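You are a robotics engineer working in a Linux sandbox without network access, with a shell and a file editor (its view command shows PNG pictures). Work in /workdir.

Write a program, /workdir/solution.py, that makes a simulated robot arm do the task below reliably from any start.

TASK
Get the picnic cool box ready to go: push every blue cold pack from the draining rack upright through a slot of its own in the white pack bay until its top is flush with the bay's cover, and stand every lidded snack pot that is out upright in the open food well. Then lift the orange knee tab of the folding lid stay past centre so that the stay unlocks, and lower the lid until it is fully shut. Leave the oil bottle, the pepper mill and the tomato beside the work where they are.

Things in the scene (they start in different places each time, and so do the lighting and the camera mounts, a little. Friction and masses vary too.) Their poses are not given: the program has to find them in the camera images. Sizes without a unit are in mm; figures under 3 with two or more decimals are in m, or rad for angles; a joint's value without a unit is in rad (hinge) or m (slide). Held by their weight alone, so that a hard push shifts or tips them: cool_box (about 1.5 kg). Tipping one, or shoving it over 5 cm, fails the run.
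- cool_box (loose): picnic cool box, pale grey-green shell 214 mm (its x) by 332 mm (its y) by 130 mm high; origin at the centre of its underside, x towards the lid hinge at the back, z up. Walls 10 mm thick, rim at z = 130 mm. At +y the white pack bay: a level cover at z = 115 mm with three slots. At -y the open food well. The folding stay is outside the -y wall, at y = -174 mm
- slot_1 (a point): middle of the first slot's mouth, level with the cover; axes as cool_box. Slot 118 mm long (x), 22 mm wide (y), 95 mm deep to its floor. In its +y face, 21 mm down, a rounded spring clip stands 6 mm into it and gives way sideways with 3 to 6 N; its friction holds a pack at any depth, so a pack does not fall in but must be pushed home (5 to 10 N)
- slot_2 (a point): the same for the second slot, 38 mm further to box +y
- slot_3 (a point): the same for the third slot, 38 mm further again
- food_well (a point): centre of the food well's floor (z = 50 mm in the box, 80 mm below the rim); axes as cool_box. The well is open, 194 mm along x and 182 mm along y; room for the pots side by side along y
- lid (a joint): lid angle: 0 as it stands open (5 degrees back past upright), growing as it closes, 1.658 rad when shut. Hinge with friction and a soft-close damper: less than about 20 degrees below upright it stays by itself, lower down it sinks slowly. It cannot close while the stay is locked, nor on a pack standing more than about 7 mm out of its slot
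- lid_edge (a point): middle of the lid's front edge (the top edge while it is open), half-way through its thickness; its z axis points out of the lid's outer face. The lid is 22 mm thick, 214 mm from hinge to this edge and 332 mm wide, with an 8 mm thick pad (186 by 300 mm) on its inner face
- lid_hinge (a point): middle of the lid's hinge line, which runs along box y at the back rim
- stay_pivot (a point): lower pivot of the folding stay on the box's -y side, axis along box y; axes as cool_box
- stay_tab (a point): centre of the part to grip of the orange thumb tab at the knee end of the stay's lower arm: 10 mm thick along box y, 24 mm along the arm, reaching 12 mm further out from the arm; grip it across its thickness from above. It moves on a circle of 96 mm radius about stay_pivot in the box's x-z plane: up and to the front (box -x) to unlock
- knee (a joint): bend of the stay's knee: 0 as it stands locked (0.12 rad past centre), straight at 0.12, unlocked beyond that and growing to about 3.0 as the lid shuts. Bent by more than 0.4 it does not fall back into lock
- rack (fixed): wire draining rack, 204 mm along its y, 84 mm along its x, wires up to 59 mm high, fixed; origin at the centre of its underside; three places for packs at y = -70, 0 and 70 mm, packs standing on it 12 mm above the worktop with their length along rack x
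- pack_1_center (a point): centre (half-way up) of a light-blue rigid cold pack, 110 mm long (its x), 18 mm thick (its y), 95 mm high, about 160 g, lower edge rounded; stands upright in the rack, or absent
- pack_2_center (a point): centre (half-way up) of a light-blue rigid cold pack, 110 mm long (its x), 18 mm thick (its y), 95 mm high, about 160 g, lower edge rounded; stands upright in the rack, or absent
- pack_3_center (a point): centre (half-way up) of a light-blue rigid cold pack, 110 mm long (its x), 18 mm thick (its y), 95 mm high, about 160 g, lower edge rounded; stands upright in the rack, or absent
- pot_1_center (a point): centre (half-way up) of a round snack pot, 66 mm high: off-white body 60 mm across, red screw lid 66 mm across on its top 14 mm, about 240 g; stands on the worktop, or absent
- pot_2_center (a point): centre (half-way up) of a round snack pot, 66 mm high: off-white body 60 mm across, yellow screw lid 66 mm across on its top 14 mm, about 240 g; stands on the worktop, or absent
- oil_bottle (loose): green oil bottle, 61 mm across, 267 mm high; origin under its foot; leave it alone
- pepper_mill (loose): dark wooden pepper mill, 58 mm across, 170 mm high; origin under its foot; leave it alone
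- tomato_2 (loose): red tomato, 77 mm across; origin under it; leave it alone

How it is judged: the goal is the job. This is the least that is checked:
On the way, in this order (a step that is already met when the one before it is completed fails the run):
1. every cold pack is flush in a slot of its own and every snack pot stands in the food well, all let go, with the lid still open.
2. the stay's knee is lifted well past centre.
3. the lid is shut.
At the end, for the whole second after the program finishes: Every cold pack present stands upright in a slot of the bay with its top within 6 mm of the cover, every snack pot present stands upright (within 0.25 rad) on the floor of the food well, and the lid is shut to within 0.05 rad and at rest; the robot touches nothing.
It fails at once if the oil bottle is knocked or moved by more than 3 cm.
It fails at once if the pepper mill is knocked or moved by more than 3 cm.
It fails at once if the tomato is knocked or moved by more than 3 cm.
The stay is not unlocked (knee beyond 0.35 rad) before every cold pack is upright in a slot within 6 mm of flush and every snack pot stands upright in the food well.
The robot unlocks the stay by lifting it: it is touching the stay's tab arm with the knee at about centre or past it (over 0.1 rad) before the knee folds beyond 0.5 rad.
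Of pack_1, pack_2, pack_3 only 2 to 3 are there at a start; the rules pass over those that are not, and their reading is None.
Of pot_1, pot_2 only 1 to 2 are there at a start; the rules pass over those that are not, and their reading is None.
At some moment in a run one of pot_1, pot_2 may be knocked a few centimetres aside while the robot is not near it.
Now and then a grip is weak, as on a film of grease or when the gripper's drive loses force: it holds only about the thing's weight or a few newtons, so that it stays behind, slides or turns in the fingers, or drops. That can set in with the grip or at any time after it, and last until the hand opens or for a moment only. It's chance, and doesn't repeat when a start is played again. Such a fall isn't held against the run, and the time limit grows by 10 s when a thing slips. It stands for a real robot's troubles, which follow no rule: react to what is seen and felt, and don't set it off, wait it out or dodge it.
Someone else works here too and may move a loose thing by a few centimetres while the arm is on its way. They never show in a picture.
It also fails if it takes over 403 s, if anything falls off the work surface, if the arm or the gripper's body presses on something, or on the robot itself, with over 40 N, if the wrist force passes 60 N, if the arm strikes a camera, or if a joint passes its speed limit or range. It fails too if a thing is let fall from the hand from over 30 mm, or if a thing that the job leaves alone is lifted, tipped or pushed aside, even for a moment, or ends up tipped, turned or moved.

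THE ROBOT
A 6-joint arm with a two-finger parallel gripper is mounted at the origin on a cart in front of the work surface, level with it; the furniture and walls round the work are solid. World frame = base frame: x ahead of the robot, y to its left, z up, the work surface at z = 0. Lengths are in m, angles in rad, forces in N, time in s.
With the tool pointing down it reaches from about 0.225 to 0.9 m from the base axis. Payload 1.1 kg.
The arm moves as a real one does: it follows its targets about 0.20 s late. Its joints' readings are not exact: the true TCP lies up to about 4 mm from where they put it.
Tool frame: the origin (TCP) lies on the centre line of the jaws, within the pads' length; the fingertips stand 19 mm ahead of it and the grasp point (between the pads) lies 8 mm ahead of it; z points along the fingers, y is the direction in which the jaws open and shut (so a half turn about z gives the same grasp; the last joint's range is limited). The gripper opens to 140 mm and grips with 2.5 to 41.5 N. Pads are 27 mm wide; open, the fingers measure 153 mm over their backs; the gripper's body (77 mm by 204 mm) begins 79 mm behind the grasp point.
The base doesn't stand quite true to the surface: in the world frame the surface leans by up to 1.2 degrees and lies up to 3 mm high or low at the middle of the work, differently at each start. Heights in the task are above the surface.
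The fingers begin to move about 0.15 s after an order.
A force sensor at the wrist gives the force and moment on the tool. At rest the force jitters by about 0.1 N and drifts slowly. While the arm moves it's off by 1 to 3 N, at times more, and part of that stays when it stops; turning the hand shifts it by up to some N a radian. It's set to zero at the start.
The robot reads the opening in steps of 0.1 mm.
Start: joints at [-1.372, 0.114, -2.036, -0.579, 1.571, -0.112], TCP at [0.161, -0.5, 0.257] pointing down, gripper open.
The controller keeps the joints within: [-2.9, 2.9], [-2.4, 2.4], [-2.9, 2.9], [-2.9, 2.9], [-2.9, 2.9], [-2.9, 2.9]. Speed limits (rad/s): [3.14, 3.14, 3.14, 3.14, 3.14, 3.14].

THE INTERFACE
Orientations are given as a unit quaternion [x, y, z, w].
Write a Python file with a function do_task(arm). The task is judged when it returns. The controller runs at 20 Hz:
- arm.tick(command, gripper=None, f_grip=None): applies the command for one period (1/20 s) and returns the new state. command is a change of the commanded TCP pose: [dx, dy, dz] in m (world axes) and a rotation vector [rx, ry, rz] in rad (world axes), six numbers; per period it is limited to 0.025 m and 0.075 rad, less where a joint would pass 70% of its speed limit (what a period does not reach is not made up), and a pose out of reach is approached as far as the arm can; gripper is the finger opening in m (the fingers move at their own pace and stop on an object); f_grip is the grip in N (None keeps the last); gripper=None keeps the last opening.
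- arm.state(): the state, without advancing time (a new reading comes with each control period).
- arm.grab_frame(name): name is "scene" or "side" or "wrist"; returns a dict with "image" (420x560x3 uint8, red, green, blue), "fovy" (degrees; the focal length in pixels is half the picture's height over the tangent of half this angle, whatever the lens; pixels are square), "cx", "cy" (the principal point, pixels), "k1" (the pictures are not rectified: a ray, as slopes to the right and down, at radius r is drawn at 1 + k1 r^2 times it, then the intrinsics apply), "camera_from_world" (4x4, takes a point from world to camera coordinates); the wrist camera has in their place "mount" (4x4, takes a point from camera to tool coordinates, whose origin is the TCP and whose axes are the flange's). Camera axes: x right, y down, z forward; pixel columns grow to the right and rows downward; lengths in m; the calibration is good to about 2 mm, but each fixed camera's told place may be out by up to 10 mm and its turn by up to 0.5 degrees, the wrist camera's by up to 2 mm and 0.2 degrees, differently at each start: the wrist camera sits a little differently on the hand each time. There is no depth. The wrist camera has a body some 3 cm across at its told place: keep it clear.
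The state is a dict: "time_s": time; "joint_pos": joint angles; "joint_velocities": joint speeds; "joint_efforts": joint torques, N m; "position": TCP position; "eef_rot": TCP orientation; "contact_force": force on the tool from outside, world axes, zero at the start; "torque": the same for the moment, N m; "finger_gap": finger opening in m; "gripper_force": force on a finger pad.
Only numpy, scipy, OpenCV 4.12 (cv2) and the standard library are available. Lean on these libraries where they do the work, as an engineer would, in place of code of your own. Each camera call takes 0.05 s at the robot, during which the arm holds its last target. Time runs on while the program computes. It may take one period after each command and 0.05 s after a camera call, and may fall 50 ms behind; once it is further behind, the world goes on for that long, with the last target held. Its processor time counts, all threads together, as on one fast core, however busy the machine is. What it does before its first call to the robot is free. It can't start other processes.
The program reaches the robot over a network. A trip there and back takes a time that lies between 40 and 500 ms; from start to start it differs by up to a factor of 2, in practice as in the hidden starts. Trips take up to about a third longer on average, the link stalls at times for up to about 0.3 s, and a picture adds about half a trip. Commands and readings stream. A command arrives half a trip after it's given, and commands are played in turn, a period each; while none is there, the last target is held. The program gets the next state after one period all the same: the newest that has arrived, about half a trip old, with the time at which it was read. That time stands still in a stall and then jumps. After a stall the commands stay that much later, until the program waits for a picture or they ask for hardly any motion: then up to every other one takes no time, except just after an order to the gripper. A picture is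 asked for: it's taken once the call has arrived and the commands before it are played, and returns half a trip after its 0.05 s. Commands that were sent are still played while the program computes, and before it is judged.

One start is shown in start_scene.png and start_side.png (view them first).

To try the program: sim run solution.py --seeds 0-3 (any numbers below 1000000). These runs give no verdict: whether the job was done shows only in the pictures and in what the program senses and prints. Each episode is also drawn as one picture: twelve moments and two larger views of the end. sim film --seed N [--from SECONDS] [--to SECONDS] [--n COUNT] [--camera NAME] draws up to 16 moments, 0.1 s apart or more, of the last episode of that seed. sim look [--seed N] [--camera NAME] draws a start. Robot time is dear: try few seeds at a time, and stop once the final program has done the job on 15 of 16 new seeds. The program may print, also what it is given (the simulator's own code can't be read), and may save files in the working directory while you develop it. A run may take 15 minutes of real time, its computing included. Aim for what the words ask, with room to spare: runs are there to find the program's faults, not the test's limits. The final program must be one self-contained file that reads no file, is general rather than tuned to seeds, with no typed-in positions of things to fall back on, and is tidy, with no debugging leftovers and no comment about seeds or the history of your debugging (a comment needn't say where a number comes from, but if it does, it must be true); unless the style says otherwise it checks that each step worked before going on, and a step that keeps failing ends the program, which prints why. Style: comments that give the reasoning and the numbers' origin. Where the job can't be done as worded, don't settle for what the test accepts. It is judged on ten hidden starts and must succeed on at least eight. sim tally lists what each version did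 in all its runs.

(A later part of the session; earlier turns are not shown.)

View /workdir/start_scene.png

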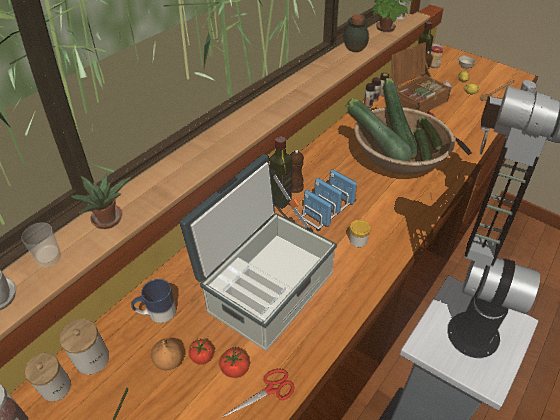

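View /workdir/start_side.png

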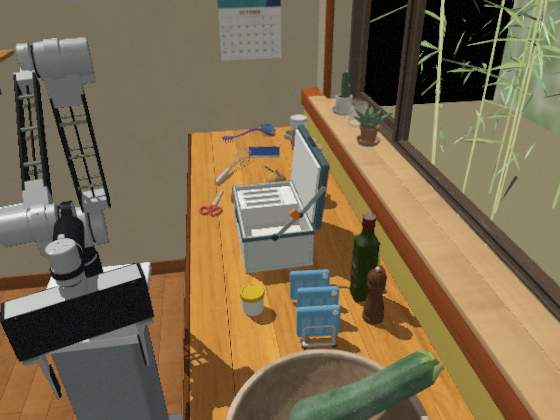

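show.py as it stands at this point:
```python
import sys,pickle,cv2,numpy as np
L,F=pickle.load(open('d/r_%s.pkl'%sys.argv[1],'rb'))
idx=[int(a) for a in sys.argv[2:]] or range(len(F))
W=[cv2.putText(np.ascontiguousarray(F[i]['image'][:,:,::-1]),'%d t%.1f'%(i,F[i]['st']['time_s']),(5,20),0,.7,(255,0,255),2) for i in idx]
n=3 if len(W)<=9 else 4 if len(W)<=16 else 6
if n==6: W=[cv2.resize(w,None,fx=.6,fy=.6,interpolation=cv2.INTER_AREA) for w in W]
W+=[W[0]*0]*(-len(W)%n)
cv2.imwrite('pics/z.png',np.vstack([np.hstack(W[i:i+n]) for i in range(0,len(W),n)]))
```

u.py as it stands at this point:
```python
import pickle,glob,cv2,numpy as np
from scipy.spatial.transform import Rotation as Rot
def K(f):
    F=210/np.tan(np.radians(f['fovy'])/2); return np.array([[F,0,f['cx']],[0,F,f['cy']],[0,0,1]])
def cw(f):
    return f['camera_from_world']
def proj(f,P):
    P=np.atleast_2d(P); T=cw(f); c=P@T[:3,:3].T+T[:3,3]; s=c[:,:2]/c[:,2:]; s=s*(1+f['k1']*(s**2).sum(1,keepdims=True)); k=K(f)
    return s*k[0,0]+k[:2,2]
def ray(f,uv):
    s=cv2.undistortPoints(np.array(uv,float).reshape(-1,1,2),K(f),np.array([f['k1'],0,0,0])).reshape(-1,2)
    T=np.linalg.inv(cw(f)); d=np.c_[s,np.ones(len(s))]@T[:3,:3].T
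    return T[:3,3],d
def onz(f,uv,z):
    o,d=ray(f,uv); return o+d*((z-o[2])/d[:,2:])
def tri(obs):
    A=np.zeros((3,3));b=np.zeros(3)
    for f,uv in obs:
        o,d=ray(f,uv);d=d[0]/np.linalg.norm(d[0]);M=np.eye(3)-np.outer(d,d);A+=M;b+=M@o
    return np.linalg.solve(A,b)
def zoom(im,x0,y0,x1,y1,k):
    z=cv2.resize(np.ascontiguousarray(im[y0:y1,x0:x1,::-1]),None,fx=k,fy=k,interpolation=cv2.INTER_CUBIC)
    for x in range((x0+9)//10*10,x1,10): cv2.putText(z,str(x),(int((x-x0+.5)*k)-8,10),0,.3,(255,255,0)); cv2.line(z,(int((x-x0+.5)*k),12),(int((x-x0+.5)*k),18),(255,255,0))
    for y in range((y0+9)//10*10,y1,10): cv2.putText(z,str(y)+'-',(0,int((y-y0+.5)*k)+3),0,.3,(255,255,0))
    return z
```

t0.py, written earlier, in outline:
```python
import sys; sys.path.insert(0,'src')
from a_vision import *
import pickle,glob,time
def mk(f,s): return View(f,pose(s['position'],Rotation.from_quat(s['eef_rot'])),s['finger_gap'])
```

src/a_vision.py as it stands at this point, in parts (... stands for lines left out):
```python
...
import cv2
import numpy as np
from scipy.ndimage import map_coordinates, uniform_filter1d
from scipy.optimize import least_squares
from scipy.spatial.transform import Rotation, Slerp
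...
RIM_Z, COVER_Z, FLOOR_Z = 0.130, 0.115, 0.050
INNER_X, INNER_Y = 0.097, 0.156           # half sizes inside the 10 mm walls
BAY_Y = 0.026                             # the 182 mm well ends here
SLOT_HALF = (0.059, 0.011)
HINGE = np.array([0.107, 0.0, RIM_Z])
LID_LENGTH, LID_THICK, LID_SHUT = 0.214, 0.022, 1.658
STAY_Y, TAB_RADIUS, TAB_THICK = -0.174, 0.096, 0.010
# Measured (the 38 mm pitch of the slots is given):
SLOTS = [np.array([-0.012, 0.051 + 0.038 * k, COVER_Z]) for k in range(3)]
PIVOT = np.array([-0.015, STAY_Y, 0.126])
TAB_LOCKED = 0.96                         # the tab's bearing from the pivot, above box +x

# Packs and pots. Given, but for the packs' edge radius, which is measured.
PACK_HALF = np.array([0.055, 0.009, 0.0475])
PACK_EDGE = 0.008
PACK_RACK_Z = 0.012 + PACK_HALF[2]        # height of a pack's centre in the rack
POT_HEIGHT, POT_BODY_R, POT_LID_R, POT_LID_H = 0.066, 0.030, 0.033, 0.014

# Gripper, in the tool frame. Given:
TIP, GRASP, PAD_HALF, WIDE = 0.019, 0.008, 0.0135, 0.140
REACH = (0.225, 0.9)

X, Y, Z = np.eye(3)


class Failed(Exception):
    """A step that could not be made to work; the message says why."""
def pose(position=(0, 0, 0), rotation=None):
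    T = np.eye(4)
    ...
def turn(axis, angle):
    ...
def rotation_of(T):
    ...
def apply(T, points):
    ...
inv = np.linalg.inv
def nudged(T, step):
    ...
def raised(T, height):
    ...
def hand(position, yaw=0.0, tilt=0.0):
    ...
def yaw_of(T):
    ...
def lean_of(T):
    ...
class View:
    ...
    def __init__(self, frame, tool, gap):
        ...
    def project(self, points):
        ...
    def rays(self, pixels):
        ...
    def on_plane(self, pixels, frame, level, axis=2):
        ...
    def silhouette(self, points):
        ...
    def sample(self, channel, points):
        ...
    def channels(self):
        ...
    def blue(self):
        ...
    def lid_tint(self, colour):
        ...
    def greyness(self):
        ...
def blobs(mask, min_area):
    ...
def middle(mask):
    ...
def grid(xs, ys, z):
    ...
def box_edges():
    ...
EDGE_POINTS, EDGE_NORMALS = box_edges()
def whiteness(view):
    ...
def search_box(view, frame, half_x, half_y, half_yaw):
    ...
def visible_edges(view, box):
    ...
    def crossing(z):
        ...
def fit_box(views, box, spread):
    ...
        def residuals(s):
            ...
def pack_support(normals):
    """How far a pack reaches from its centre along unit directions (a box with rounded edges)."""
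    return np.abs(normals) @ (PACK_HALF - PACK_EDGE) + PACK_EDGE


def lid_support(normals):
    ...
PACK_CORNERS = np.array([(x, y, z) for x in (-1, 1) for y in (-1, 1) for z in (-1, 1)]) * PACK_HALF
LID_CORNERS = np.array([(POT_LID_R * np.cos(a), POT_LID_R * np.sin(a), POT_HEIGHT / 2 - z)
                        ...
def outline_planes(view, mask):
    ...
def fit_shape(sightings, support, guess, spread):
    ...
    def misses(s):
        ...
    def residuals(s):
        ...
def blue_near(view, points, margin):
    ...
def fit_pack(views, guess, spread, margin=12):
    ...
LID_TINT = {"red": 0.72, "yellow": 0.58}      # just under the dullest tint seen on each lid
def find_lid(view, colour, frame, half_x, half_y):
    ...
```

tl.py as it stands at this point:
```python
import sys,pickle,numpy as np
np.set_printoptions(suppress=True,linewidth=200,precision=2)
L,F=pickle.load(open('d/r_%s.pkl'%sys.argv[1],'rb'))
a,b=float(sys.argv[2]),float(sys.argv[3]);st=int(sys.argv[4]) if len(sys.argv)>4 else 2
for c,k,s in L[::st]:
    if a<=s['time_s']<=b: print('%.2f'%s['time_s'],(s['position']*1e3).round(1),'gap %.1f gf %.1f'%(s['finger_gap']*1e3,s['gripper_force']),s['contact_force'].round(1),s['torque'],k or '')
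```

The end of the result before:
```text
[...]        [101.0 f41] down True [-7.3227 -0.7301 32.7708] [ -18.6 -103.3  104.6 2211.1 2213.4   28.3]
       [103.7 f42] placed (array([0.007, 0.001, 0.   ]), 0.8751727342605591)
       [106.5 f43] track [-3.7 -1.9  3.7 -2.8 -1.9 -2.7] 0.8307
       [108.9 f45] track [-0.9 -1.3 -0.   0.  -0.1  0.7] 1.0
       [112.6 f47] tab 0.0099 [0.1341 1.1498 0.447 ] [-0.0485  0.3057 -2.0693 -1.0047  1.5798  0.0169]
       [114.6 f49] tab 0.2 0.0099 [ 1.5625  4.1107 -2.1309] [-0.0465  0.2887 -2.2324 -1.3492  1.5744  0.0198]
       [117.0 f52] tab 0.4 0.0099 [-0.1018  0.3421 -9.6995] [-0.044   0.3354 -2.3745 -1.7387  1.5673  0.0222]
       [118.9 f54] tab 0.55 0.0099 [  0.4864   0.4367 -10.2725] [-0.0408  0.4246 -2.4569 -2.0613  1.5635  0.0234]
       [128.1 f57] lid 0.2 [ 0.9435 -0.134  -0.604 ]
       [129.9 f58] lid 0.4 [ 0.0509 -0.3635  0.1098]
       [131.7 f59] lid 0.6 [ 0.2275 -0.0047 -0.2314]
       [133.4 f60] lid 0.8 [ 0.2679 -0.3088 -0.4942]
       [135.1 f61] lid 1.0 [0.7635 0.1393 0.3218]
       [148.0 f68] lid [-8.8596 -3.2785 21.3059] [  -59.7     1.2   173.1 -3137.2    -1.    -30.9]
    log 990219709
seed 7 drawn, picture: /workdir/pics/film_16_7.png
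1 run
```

```bash
cd /workdir; python3 show.py 990219709 38 39 41 42 43 45 47 49 52 54 55 57 58 59 61 69;  python3 tl.py 990219709 98.2 101.2 2; python3 tl.py 990219709 145 148 3
```

View /workdir/pics/z.png

View /workdir/pics/film_16_7.png

```text
98.58 [537.4 107.9 123.6] gap 64.7 gf 25.1 [-0.4 -0.5 -2.1] [-0.01  0.01 -0.  ] 
98.69 [537.3 108.  123.5] gap 64.7 gf 25.1 [-0.3 -0.8 -2.3] [-0.01  0.01  0.01] 
98.78 [537.3 108.  123.5] gap 64.7 gf 25.1 [-0.5 -0.7 -2.4] [-0.01 -0.    0.02] 
98.86 [537.3 108.  123.4] gap 64.7 gf 25.1 [-0.5 -0.4 -2.5] [-0.02  0.01  0.  ] 
98.98 [537.4 108.  122.6] gap 64.7 gf 25.1 [-0.6 -0.  -2.3] [-0.01  0.01  0.  ] 
99.09 [537.3 108.  120.9] gap 64.7 gf 25.1 [-0.4 -1.1 -2.1] [-0.02  0.01  0.01] 
99.19 [537.3 108.  119.3] gap 64.7 gf 25.1 [-0.3 -0.6 -2.4] [-0.02  0.01  0.01] 
99.29 [537.3 108.  117.6] gap 64.7 gf 25.1 [-0.6 -0.6 -2.3] [-0.01  0.    0.01] 
99.34 [537.3 108.  116.6] gap 64.7 gf 25.1 [-0.4 -0.5 -2.5] [-0.02  0.01  0.01] 
99.47 [537.3 108.2 114.2] gap 64.7 gf 25.1 [-0.3 -0.5 -1.8] [0.   0.02 0.02] 
99.58 [537.3 108.2 111.9] gap 64.7 gf 25.1 [-0.1 -1.  -2.2] [-0.01  0.01  0.02] 
99.67 [537.3 108.2 110.1] gap 64.7 gf 25.1 [-0.2 -0.7 -2.7] [-0.03  0.01  0.  ] 
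99.78 [537.3 108.2 107.9] gap 64.7 gf 25.1 [-0.6 -0.4 -2.7] [0.   0.01 0.02] 
99.85 [537.3 108.2 106.6] gap 64.7 gf 25.1 [-0.5 -0.2 -2.3] [0.   0.02 0.01] 
99.98 [537.3 108.2 103.9] gap 64.7 gf 25.1 [-0.7 -0.5 -2.1] [-0.02  0.    0.01] 
100.09 [537.3 108.3 101.8] gap 64.7 gf 25.1 [-0.2 -0.3 -2.5] [-0.02 -0.    0.01] 
100.17 [537.3 108.3 100.3] gap 64.7 gf 25.1 [-0.1 -0.  -2.5] [-0.01 -0.01  0.01] 
100.29 [538.3 108.5  98.9] gap 64.7 gf 25.0 [-3.  -0.7  8.9] [-0.01  0.85  0.03] 
100.38 [539.5 108.6  98.9] gap 64.7 gf 25.0 [-5.4 -1.1 16.9] [0.   1.5  0.06] 
100.47 [541.  108.8  99. ] gap 64.7 gf 25.0 [-6.9 -0.5 24.3] [0.   2.03 0.08] 
100.58 [542.4 109.   98.8] gap 64.7 gf 25.0 [-5.4 -0.8 23.9] [-0.02  1.68  0.06] 
101.13 [543.7 109.1  98.4] gap 64.7 gf 25.0 [-7.8 -1.4 30.6] [-0.    2.26  0.08] 
145.15 [522.2 209.6 238.4] gap 19.9 gf 0.0 [ 0.  -0.3 -0.3] [ 0.    0.01 -0.  ] 
145.29 [520.2 209.8 234.5] gap 19.9 gf 0.0 [-0.2 -0.1  0. ] [-0.01  0.    0.  ] 
145.45 [518.1 209.9 230.3] gap 19.9 gf 0.0 [-0.7 -0.   0.1] [-0.   -0.    0.01] 
145.59 [516.1 210.1 226.5] gap 19.9 gf 0.0 [-0.1 -0.3 -0.7] [-0.01  0.01  0.  ] 
145.72 [514.6 210.2 223.1] gap 19.9 gf 0.0 [-0.1  0.5  0.2] [0.   0.01 0.  ] 
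145.88 [512.7 210.4 218.7] gap 19.9 gf 0.0 [ 0.1  0.  -0.5] [-0.    0.01  0.01] 
146.02 [511.2 210.6 214.7] gap 19.9 gf 0.0 [-0.2 -0.  -0.1] [ 0.01  0.01 -0.01] 
146.18 [509.3 210.7 210.1] gap 19.9 gf 0.0 [-0.3 -0.9 -0.4] [-0.01  0.01 -0.  ] 
146.33 [507.8 210.9 205.9] gap 19.9 gf 0.0 [-0.3  0.2 -0.6] [-0.    0.01  0.01] 
146.48 [506.5 211.  201.6] gap 19.9 gf 0.0 [-0.4 -0.5 -0.6] [-0.01  0.   -0.01] 
146.64 [505.2 211.1 197. ] gap 19.9 gf 0.0 [ 0.1 -0.2 -0.9] [-0. -0.  0.] 
146.78 [504.  211.2 192.9] gap 19.9 gf 0.0 [-1.  -0.3 -0.6] [-0.    0.03  0.01] 
146.95 [503.  211.4 188.2] gap 19.9 gf 0.0 [-1.1  0.  -0.3] [-0.02  0.01  0.02] 
147.08 [502.5 211.4 184.3] gap 19.9 gf 0.0 [-0.9  0.  -0.5] [-0.    0.   -0.01] 
147.24 [502.  211.5 179.6] gap 19.9 gf 0.0 [-0.3 -0.8 -0.5] [-0.  0. -0.] 
147.38 [501.6 211.6 175.6] gap 19.9 gf 0.0 [-0.2 -0.5 -0.3] [-0.    0.01 -0.  ] 
147.54 [501.8 211.9 171.7] gap 19.9 gf 8.5 [-8.  -4.  16.2] [-0.52  1.76  0.02]
```

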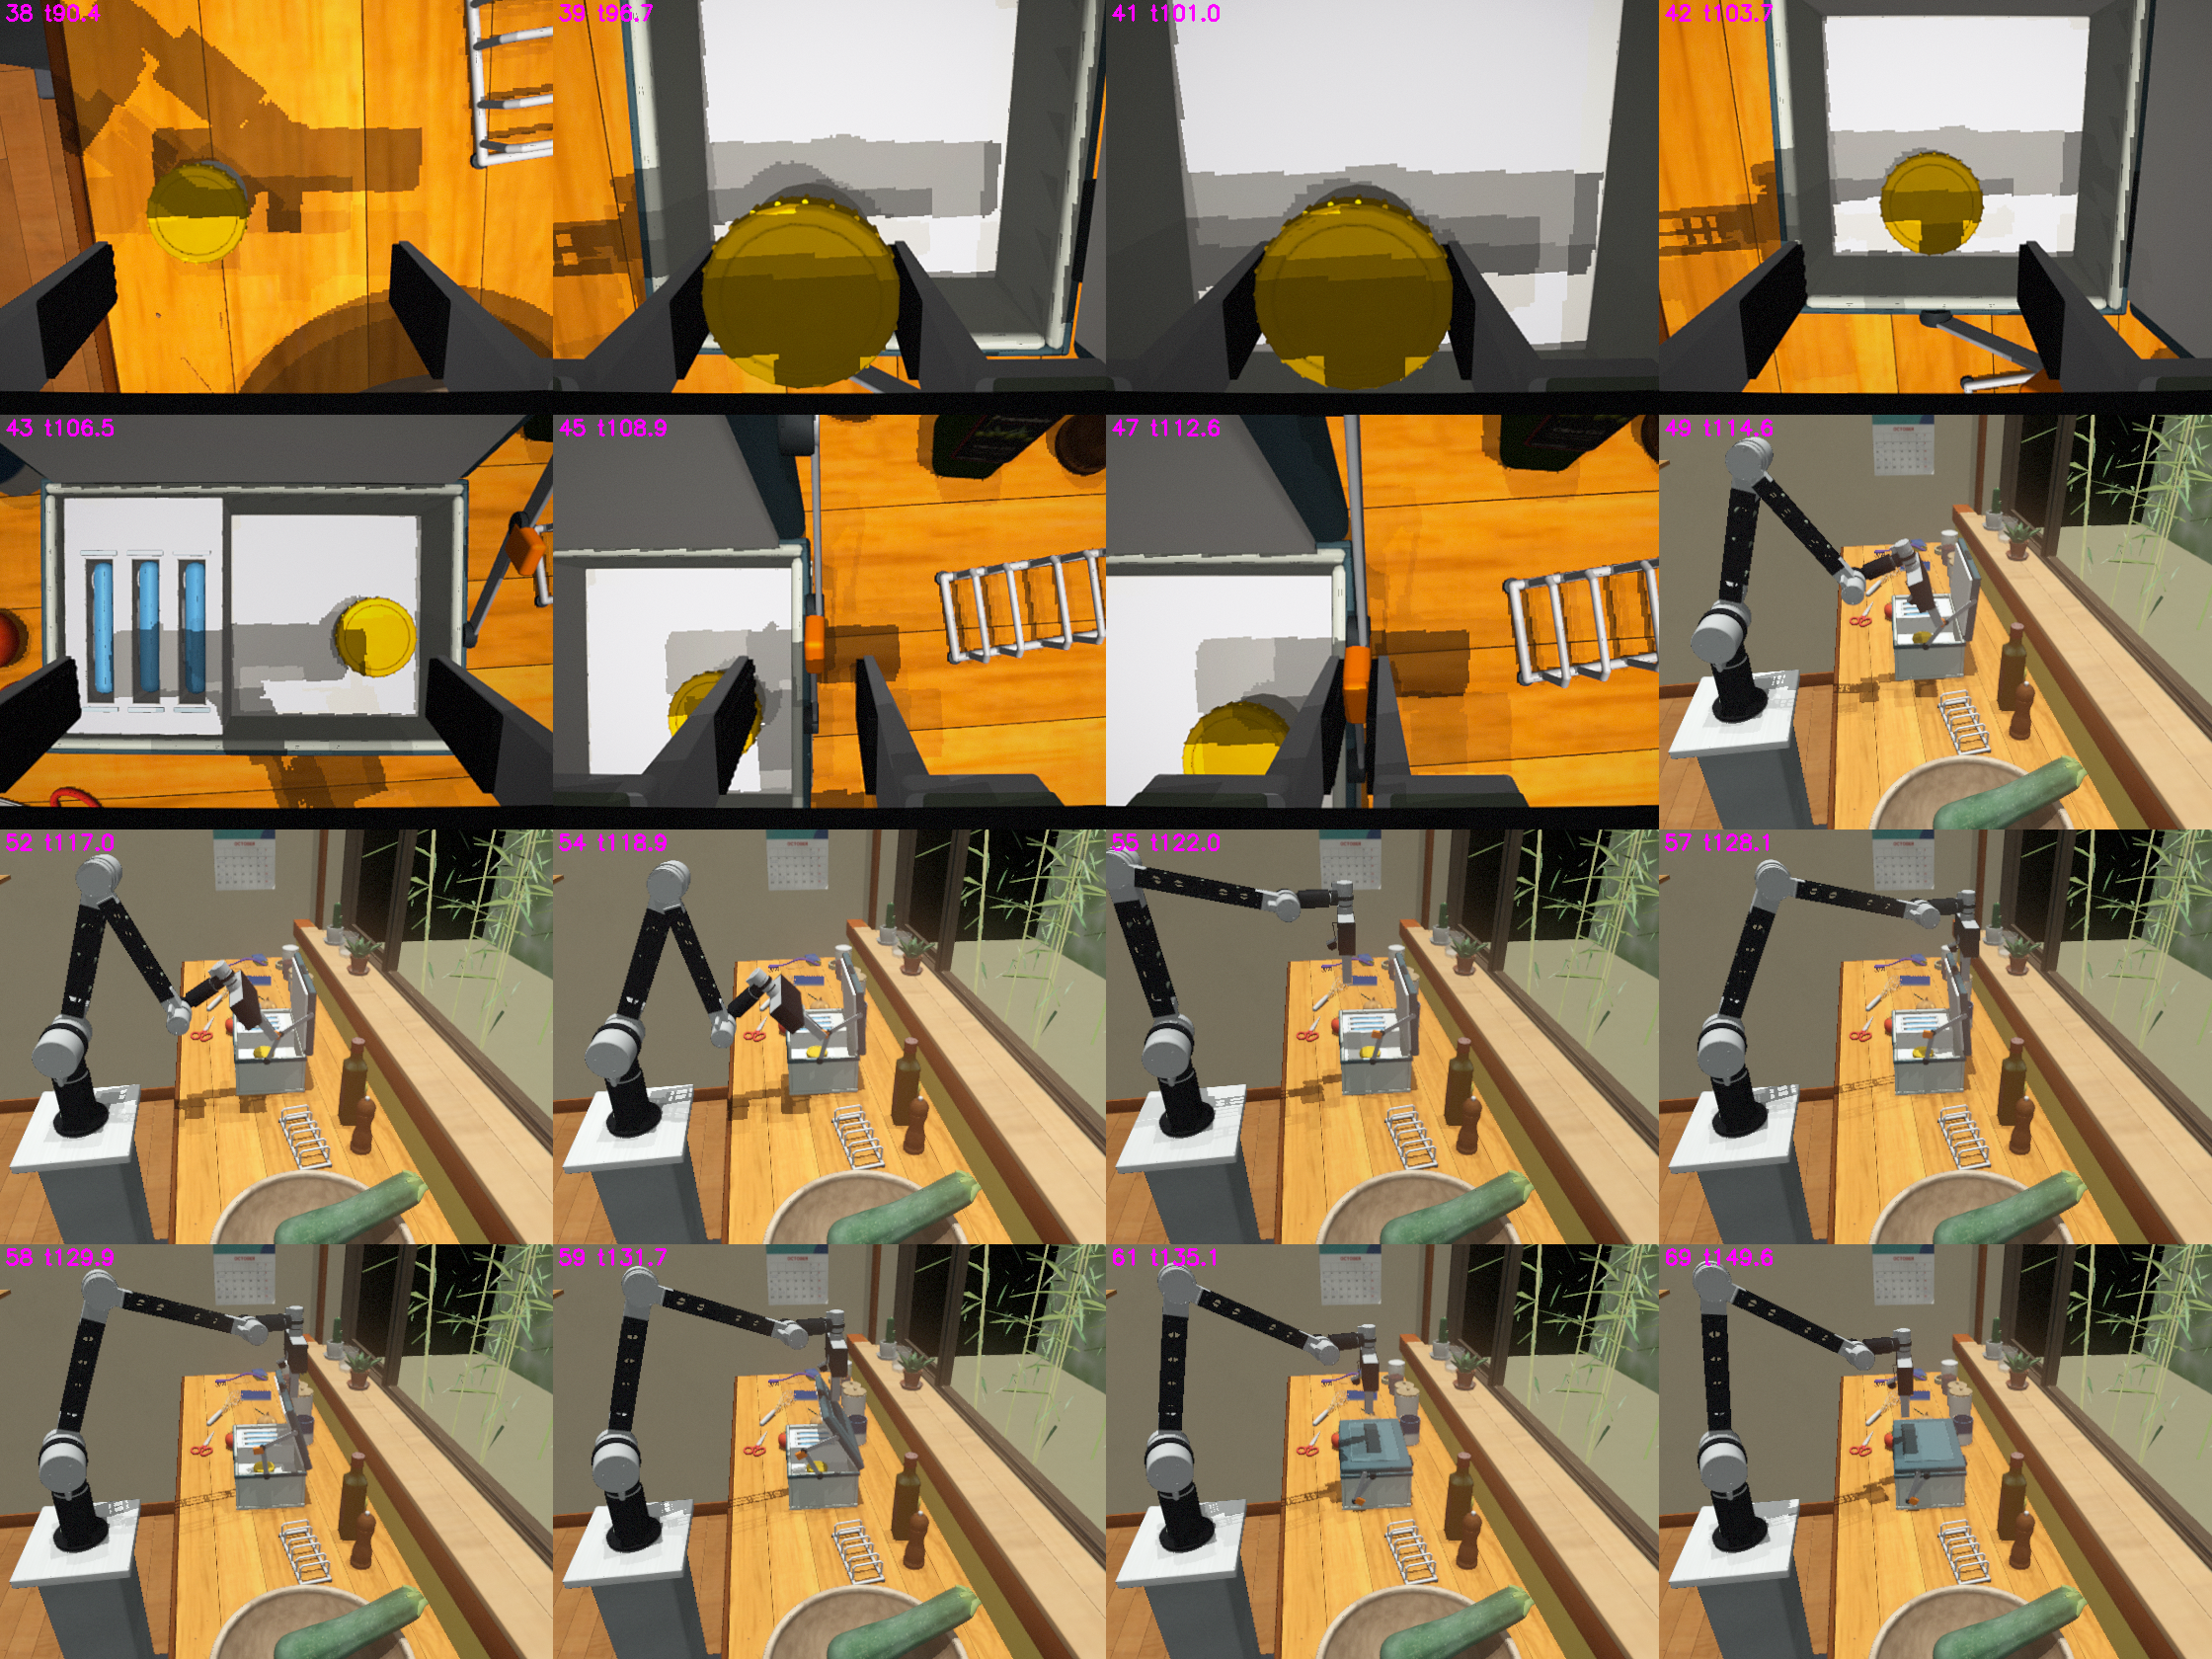

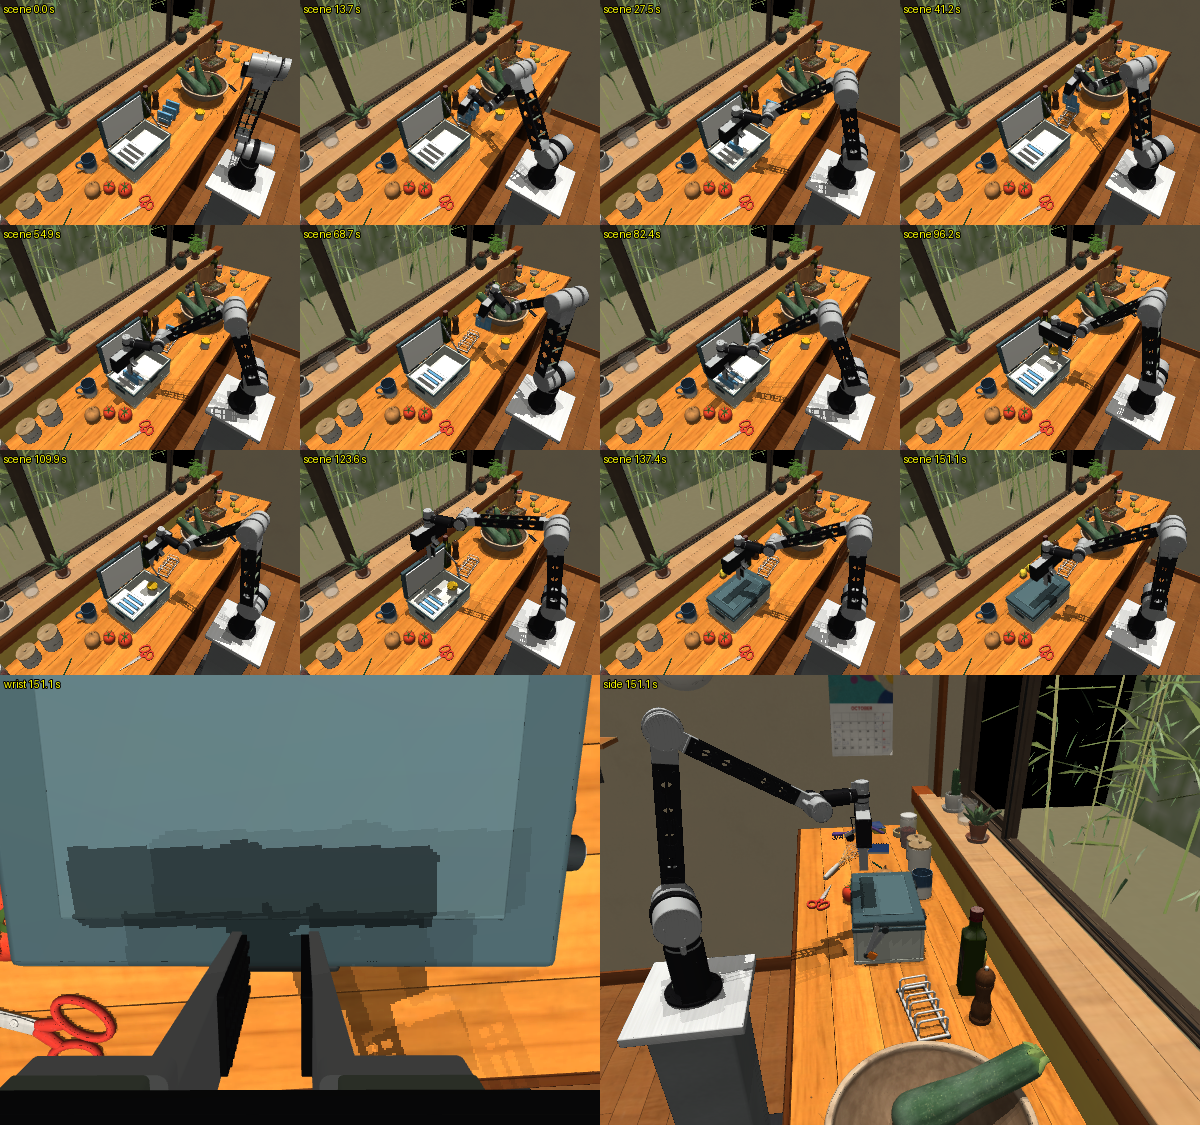

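```bash
cd /workdir; python3 tl.py 990219709 111 121 3; sim film --seed 7 --from 112 --to 120 --n 4 --camera wrist; python3 - <<'E'
from u import *
L,F=pickle.load(open('d/r_990219709.pkl','rb'))
cv2.imwrite('pics/z.png',np.vstack([np.hstack([zoom(F[i]['image'],170,80,370,280,3) for i in (44,52,55)]),np.hstack([zoom(F[i]['image'],160,180,360,380,3) for i in (47,50,53)])]))
E
```

View /workdir/pics/z.png

```text
111.10 [590.8  31.7 209.2] gap 40.0 gf 0.0 [-0.5 -0.1 -0. ] [ 0.01  0.14 -0.01] 
111.24 [590.8  31.7 209.1] gap 40.0 gf 0.0 [-0.1 -0.2  0.1] [0.01 0.14 0.  ] 
111.38 [590.8  31.7 209.1] gap 24.9 gf 0.0 [ 0.1 -0.4 -0. ] [0.01 0.15 0.01] 
111.56 [590.8  32.  209.1] gap 9.9 gf 20.0 [-0.3  0.8  0. ] [ 0.27  0.13 -0.08] 
111.72 [590.8  32.  209.1] gap 9.9 gf 20.0 [-0.2  0.4  0.6] [ 0.27  0.13 -0.07] 
111.87 [590.8  32.  209.1] gap 9.9 gf 20.0 [-0.4  0.5  0.4] [ 0.28  0.12 -0.06] 
112.01 [590.8  32.  209.1] gap 9.9 gf 20.0 [-0.1  0.6  0.6] [ 0.27  0.12 -0.08] 
112.17 [590.8  32.  209.1] gap 9.9 gf 20.0 [-0.1  0.5  0.7] [ 0.28  0.12 -0.07] 
112.71 [590.8  32.  209.1] gap 9.9 gf 20.0 [-0.3  0.8  0.3] [ 0.29  0.12 -0.07] 
112.92 [590.8  32.  209.1] gap 9.9 gf 20.0 [-0.2  0.8  0.4] [ 0.27  0.12 -0.08] 
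113.10 [590.5  32.  209.2] gap 9.9 gf 20.0 [-0.7  1.2  1.5] [ 0.39  0.49 -0.04] 
113.25 [587.7  32.2 210.7] gap 9.9 gf 20.0 [-1.   2.2  2.1] [ 0.57  0.44 -0.01] 
113.39 [584.2  32.4 212.5] gap 9.9 gf 20.0 [-0.2  2.9  1. ] [0.72 0.38 0.06] 
113.56 [579.7  32.6 214.6] gap 9.9 gf 20.0 [-0.9  3.1  0.7] [0.73 0.33 0.1 ] 
113.70 [575.9  32.8 216.1] gap 9.9 gf 20.0 [-0.4  4.   1.9] [0.72 0.19 0.13] 
114.82 [572.2  32.8 217.4] gap 9.9 gf 20.0 [ 0.8  3.6 -4.5] [0.86 0.26 0.14] 
114.92 [572.2  32.8 217.4] gap 9.9 gf 20.0 [ 0.9  4.  -4.6] [0.85 0.29 0.14] 
115.11 [571.5  32.6 217.7] gap 9.9 gf 20.0 [ 0.6  3.2 -7.9] [0.68 0.54 0.08] 
115.26 [568.2  32.5 218.7] gap 9.9 gf 20.0 [ 1.4  2.9 -8. ] [0.69 0.53 0.09] 
115.40 [564.5  32.7 219.6] gap 9.9 gf 20.0 [ 0.9  3.  -8.1] [0.69 0.63 0.11] 
115.52 [561.1  32.8 220.4] gap 9.9 gf 20.0 [ 1.   2.5 -8. ] [0.66 0.74 0.09] 
115.71 [555.6  33.  221.4] gap 9.9 gf 20.0 [ 0.9  2.5 -8.2] [0.63 0.86 0.1 ] 
117.19 [552.9  33.8 223. ] gap 9.9 gf 20.0 [-0.1 -1.1 -9.8] [-0.05  1.41 -0.22] 
117.34 [552.9  33.8 223.1] gap 9.9 gf 20.0 [-0.  -0.9 -9.9] [-0.08  1.43 -0.22] 
117.48 [552.6  34.4 224.3] gap 9.9 gf 20.0 [ -0.7   0.1 -10.4] [-0.15  1.58 -0.  ] 
117.65 [549.1  34.4 224.3] gap 9.9 gf 20.0 [ -0.3  -1.  -10.1] [-0.14  1.55 -0.08] 
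117.80 [545.3  34.7 224.6] gap 9.9 gf 20.0 [ -0.2  -0.6 -10.1] [-0.12  1.65 -0.08] 
117.94 [541.4  34.8 224.4] gap 9.9 gf 20.0 [ 0.  -1.7 -9.6] [-0.15  1.69 -0.2 ] 
119.01 [537.8  35.1 224.3] gap 9.9 gf 20.0 [  0.7   0.1 -10.4] [ 0.04  1.69 -0.13] 
119.16 [537.8  35.1 224.3] gap 9.9 gf 20.0 [ 0.6  0.1 -9.9] [ 0.06  1.68 -0.13] 
119.30 [538.   35.  224.9] gap 10.7 gf 1.2 [-0.1 -0.8 -2.5] [-0.13  0.74 -0.2 ] 
119.44 [538.9  35.  227.3] gap 34.2 gf 0.0 [-0.3 -0.2 -0.6] [0.04 0.51 0.01] 
119.62 [538.9  35.  227.3] gap 39.9 gf 0.0 [-0.2 -0.5 -0.3] [ 0.02  0.51 -0.01] 
119.77 [538.8  35.  227.3] gap 40.0 gf 0.0 [ 0.1 -0.2 -0.6] [0.03 0.51 0.01] 
119.91 [538.5  35.  227. ] gap 40.0 gf 0.0 [-0.3  0.1 -0.3] [0.03 0.52 0.03] 
120.04 [537.9  35.  226.4] gap 40.0 gf 0.0 [-0.2 -0.2 -0.7] [0.03 0.51 0.02] 
120.22 [533.   35.2 229.3] gap 40.0 gf 0.0 [-0.7  0.5 -0.9] [0.03 0.52 0.02] 
120.37 [522.8  35.7 240.8] gap 40.0 gf 0.0 [ 0.1  0.5 -0.6] [0.04 0.5  0.02] 
120.49 [512.1  36.3 253.7] gap 40.0 gf 0.0 [-0.2 -0.1 -0.2] [ 0.02  0.5  -0.01] 
120.65 [500.7  41.1 267.5] gap 40.0 gf 0.0 [-0.9 -0.5 -1.4] [ 0.01  0.55 -0.01] 
120.81 [495.8  51.  286.4] gap 40.0 gf 0.0 [-0.9 -0.9 -0.4] [0.02 0.44 0.  ] 
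120.95 [492.8  62.1 304.1] gap 40.0 gf 0.0 [-1.1 -0.8  1.2] [0.02 0.35 0.01] 
picture: /workdir/pics/part_0_7.png
```

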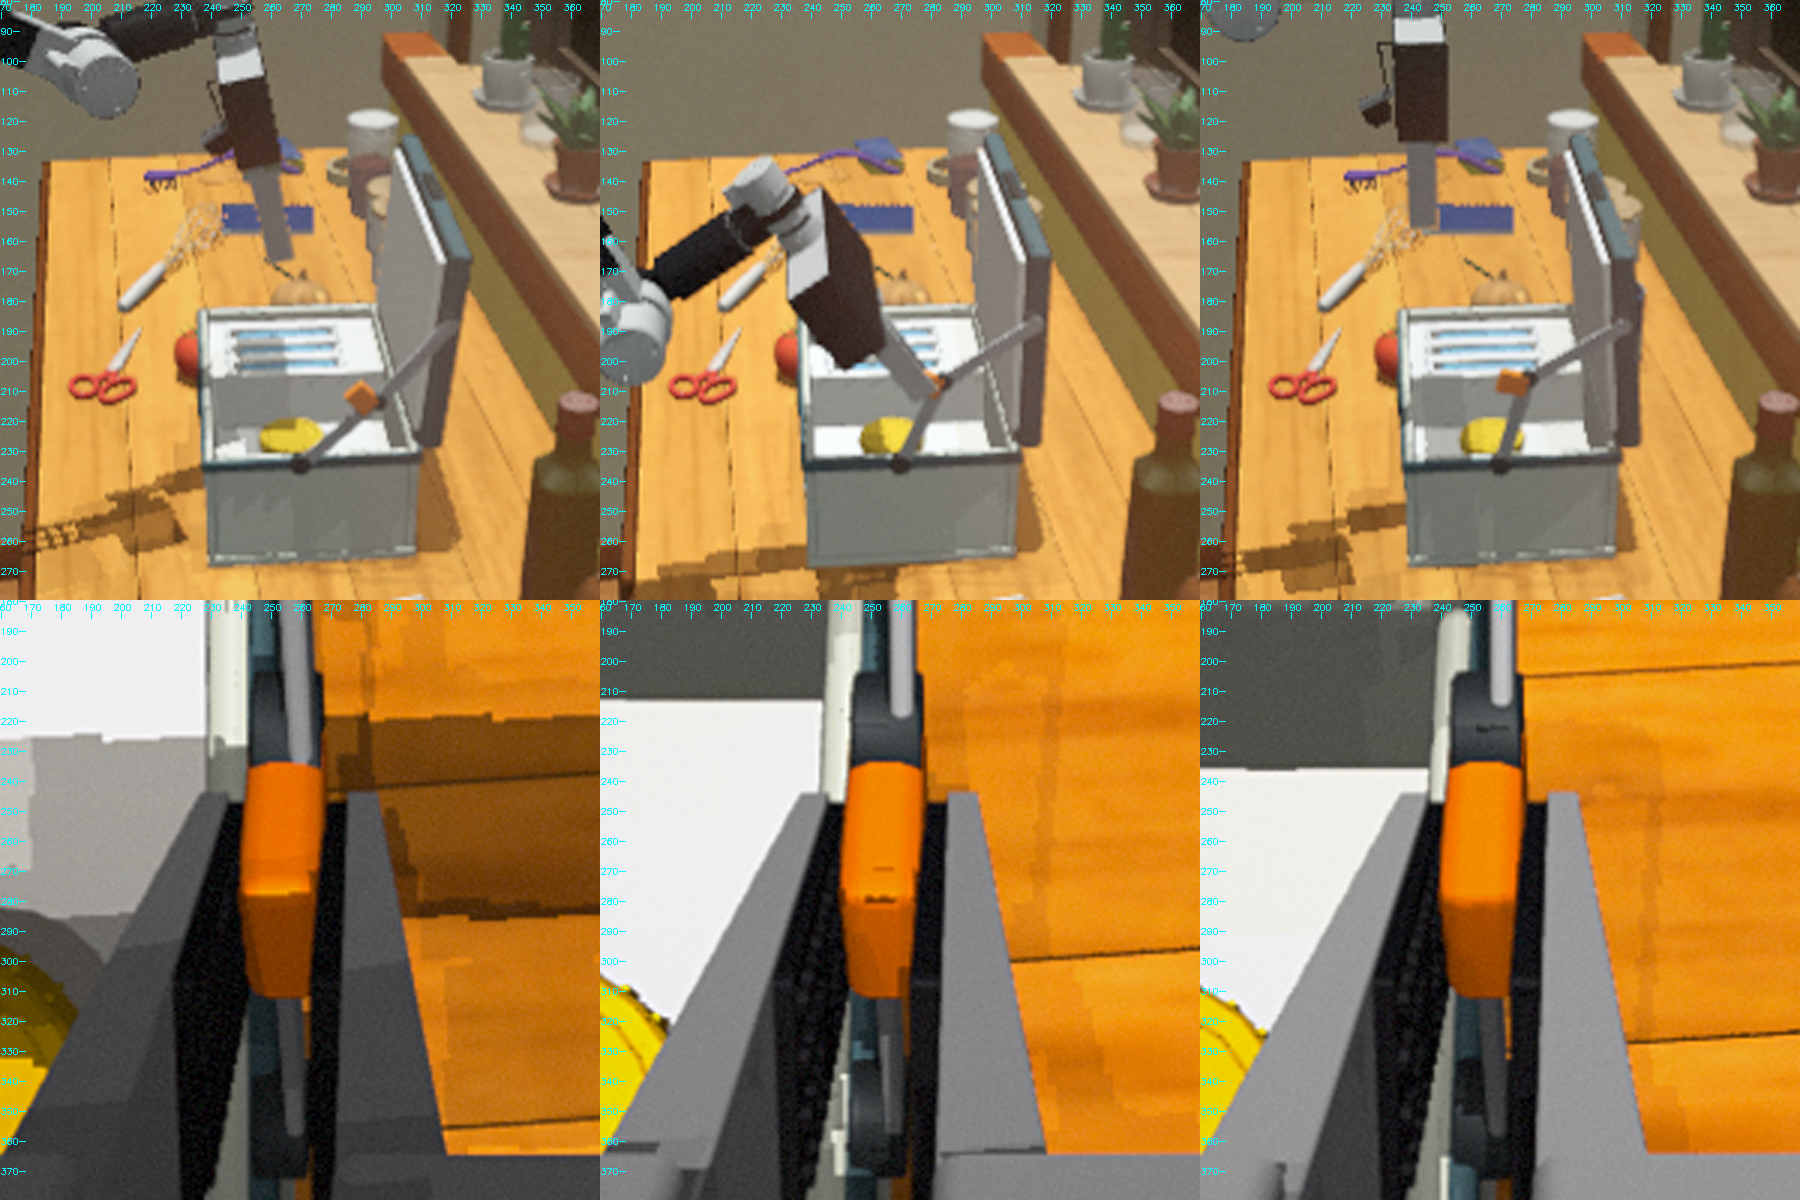

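```bash
cd /workdir; python3 - <<'E'
s=open('src/a_vision.py').read()
s=s.replace("return np.abs(normals) @ (PACK_HALF - PACK_EDGE) + PACK_EDGE","return np.abs(normals) @ (PACK_SEEN - PACK_EDGE) + PACK_EDGE")
s=s.replace("""# Packs and pots. Given, but for the packs' edge radius, which is measured.
PACK_HALF = np.array([0.055, 0.009, 0.0475])
PACK_EDGE = 0.008
""","""# Packs and pots. Given:
PACK_HALF = np.array([0.055, 0.009, 0.0475])
""").replace("""0.066, 0.030, 0.033, 0.014
""","""0.066, 0.030, 0.033, 0.014
# Measured: the blue outline, its edge radius, and the white cap by one top corner.
PACK_SEEN, PACK_EDGE = np.array([0.0542, 0.009, 0.047]), 0.008
PACK_CAP = np.array([0.041, 0.009, 0.035])
""")
open('src/a_vision.py','w').write(s)
E
cat > t3.py <<'E'
from t0 import *
grip=hand((0,0,PACK_HALF[2]-.035+TIP),0,.2)
for tag,hov,last in (('622170934',(7,25,43),58),('990219709',(7,18,29),43)):
    L,F=pickle.load(open('d/r_%s.pkl'%tag,'rb')); V=[mk(f,f['st']) for f in F]
    b=search_box(V[0],pose((.56,0,0)),.3,.4,.3); b,q=fit_box([V[3]],search_box(V[3],b,.05,.05,.1),np.array([.01,.01,.01,.03,.03,.05]))
    bs=search_box(V[1],b,.04,.04,0); bs2,q=fit_box([V[1]],bs,np.array([.01,.01,1e-5,1e-5,1e-5,.01]));print((bs-b)[:3,3],(bs2-b)[:3,3],q)
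    for i in hov:
        f=dict(F[i+1]); f['camera_from_world']=f['camera_from_world']@bs2@inv(b); s=mk(f,f['st'])
        g=V[i].tool@inv(grip)
        for vs in ([V[i],s],[s]):
            T,m=fit_pack(vs,g,np.array([.01,.003,.02,.002,.2,.01]),6); d=inv(g)@T; print(i,len(vs),d[:3,3]*1e3,rotation_of(d).as_rotvec(),round(m,2))
    b2,q=fit_box([V[last]],b,np.array([.01,.01,1e-5,1e-5,1e-5,.05]))
    for sl in SLOTS:
        g=b2@pose(sl-Z*PACK_HALF[2]); T,m=fit_pack([V[last]],g,np.array([.003,.002,.03,.01,.01,.02]),8); print('flush',(inv(g)@T)[:3,3]*1e3,m)
    if tag[0]=='6':
        g=pose((.638,-.144,.056),turn(Z,-.1));xs,zs=np.meshgrid(np.arange(-.07,.07,.0003),np.arange(.07,-.07,-.0003));G=apply(pose((.622,-.214,.057),turn(Z,-.095)),np.dstack([xs,xs*0+.009,zs]))
        uv=V[5].project(G).astype(np.float32);im=cv2.remap(V[5].image[:,:,::-1].copy(),uv,None,1)
        cv2.imwrite('pics/z.png',np.hstack([im,cv2.resize(V[26].image[140:240,210:310,::-1],im.shape[1::-1],interpolation=cv2.INTER_CUBIC),cv2.resize(ov(V[26])[140:240,210:310],im.shape[1::-1],interpolation=0)]))
E
python3 t3.py
```

View /workdir/pics/z.png

```text
[-0.0032  0.0084 -0.    ] [-0.004   0.0088 -0.    ] 0.9920792079207921
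7 2 [ 1.4242 -0.9503  0.2829] [ 0.     -0.0189  0.0011] 0.19
7 1 [ 1.0341  0.1062 -1.6245] [0.     0.0154 0.0001] 0.37
25 2 [ 1.2572 -1.068   1.8942] [ 0.     -0.0242  0.0001] 0.41
25 1 [-0.9532  0.125  -1.8238] [ 0.      0.0181 -0.0001] 0.34
43 2 [ 1.8499 -1.1654  3.0097] [ 0.     -0.0442 -0.0007] 0.29
43 1 [-0.1392  0.2191 -0.1734] [ 0.     -0.0077  0.0001] 0.52
flush [ -0.6369  -2.6417 -32.0457] 6.282049409450936
flush [ 2.7961 11.9501  6.3244] 0.19057902460278545
flush [ 2.7969 13.3257 -0.1068] 0.2696852980604292
[-0.003   0.0162  0.0002] [-0.0039  0.0163  0.0002] 0.9917184265010351
7 2 [ 0.8166 -0.6532  2.0622] [ 0.     -0.0147  0.0043] 0.25
7 1 [-0.7379  0.1564 -2.2633] [0.     0.011  0.0001] 0.52
18 2 [ 1.5744 -0.8191  2.156 ] [-0.0003 -0.0236  0.011 ] 0.43
18 1 [ 0.5244  0.1982 -2.947 ] [0.     0.0027 0.0002] 0.56
29 2 [-0.0591 -0.5835  2.6702] [-0.      0.0147  0.0049] 0.31
29 1 [-1.2404  0.1837 -2.2719] [ 0.     -0.0005 -0.    ] 0.49
flush [ 1.09    1.2326 -4.15  ] 5.196525466191308
flush [ 1.8504  2.0429 -3.268 ] 8.690407310758388
flush [ 2.71   -8.4167 -1.2027] 0.8437249294701945
```

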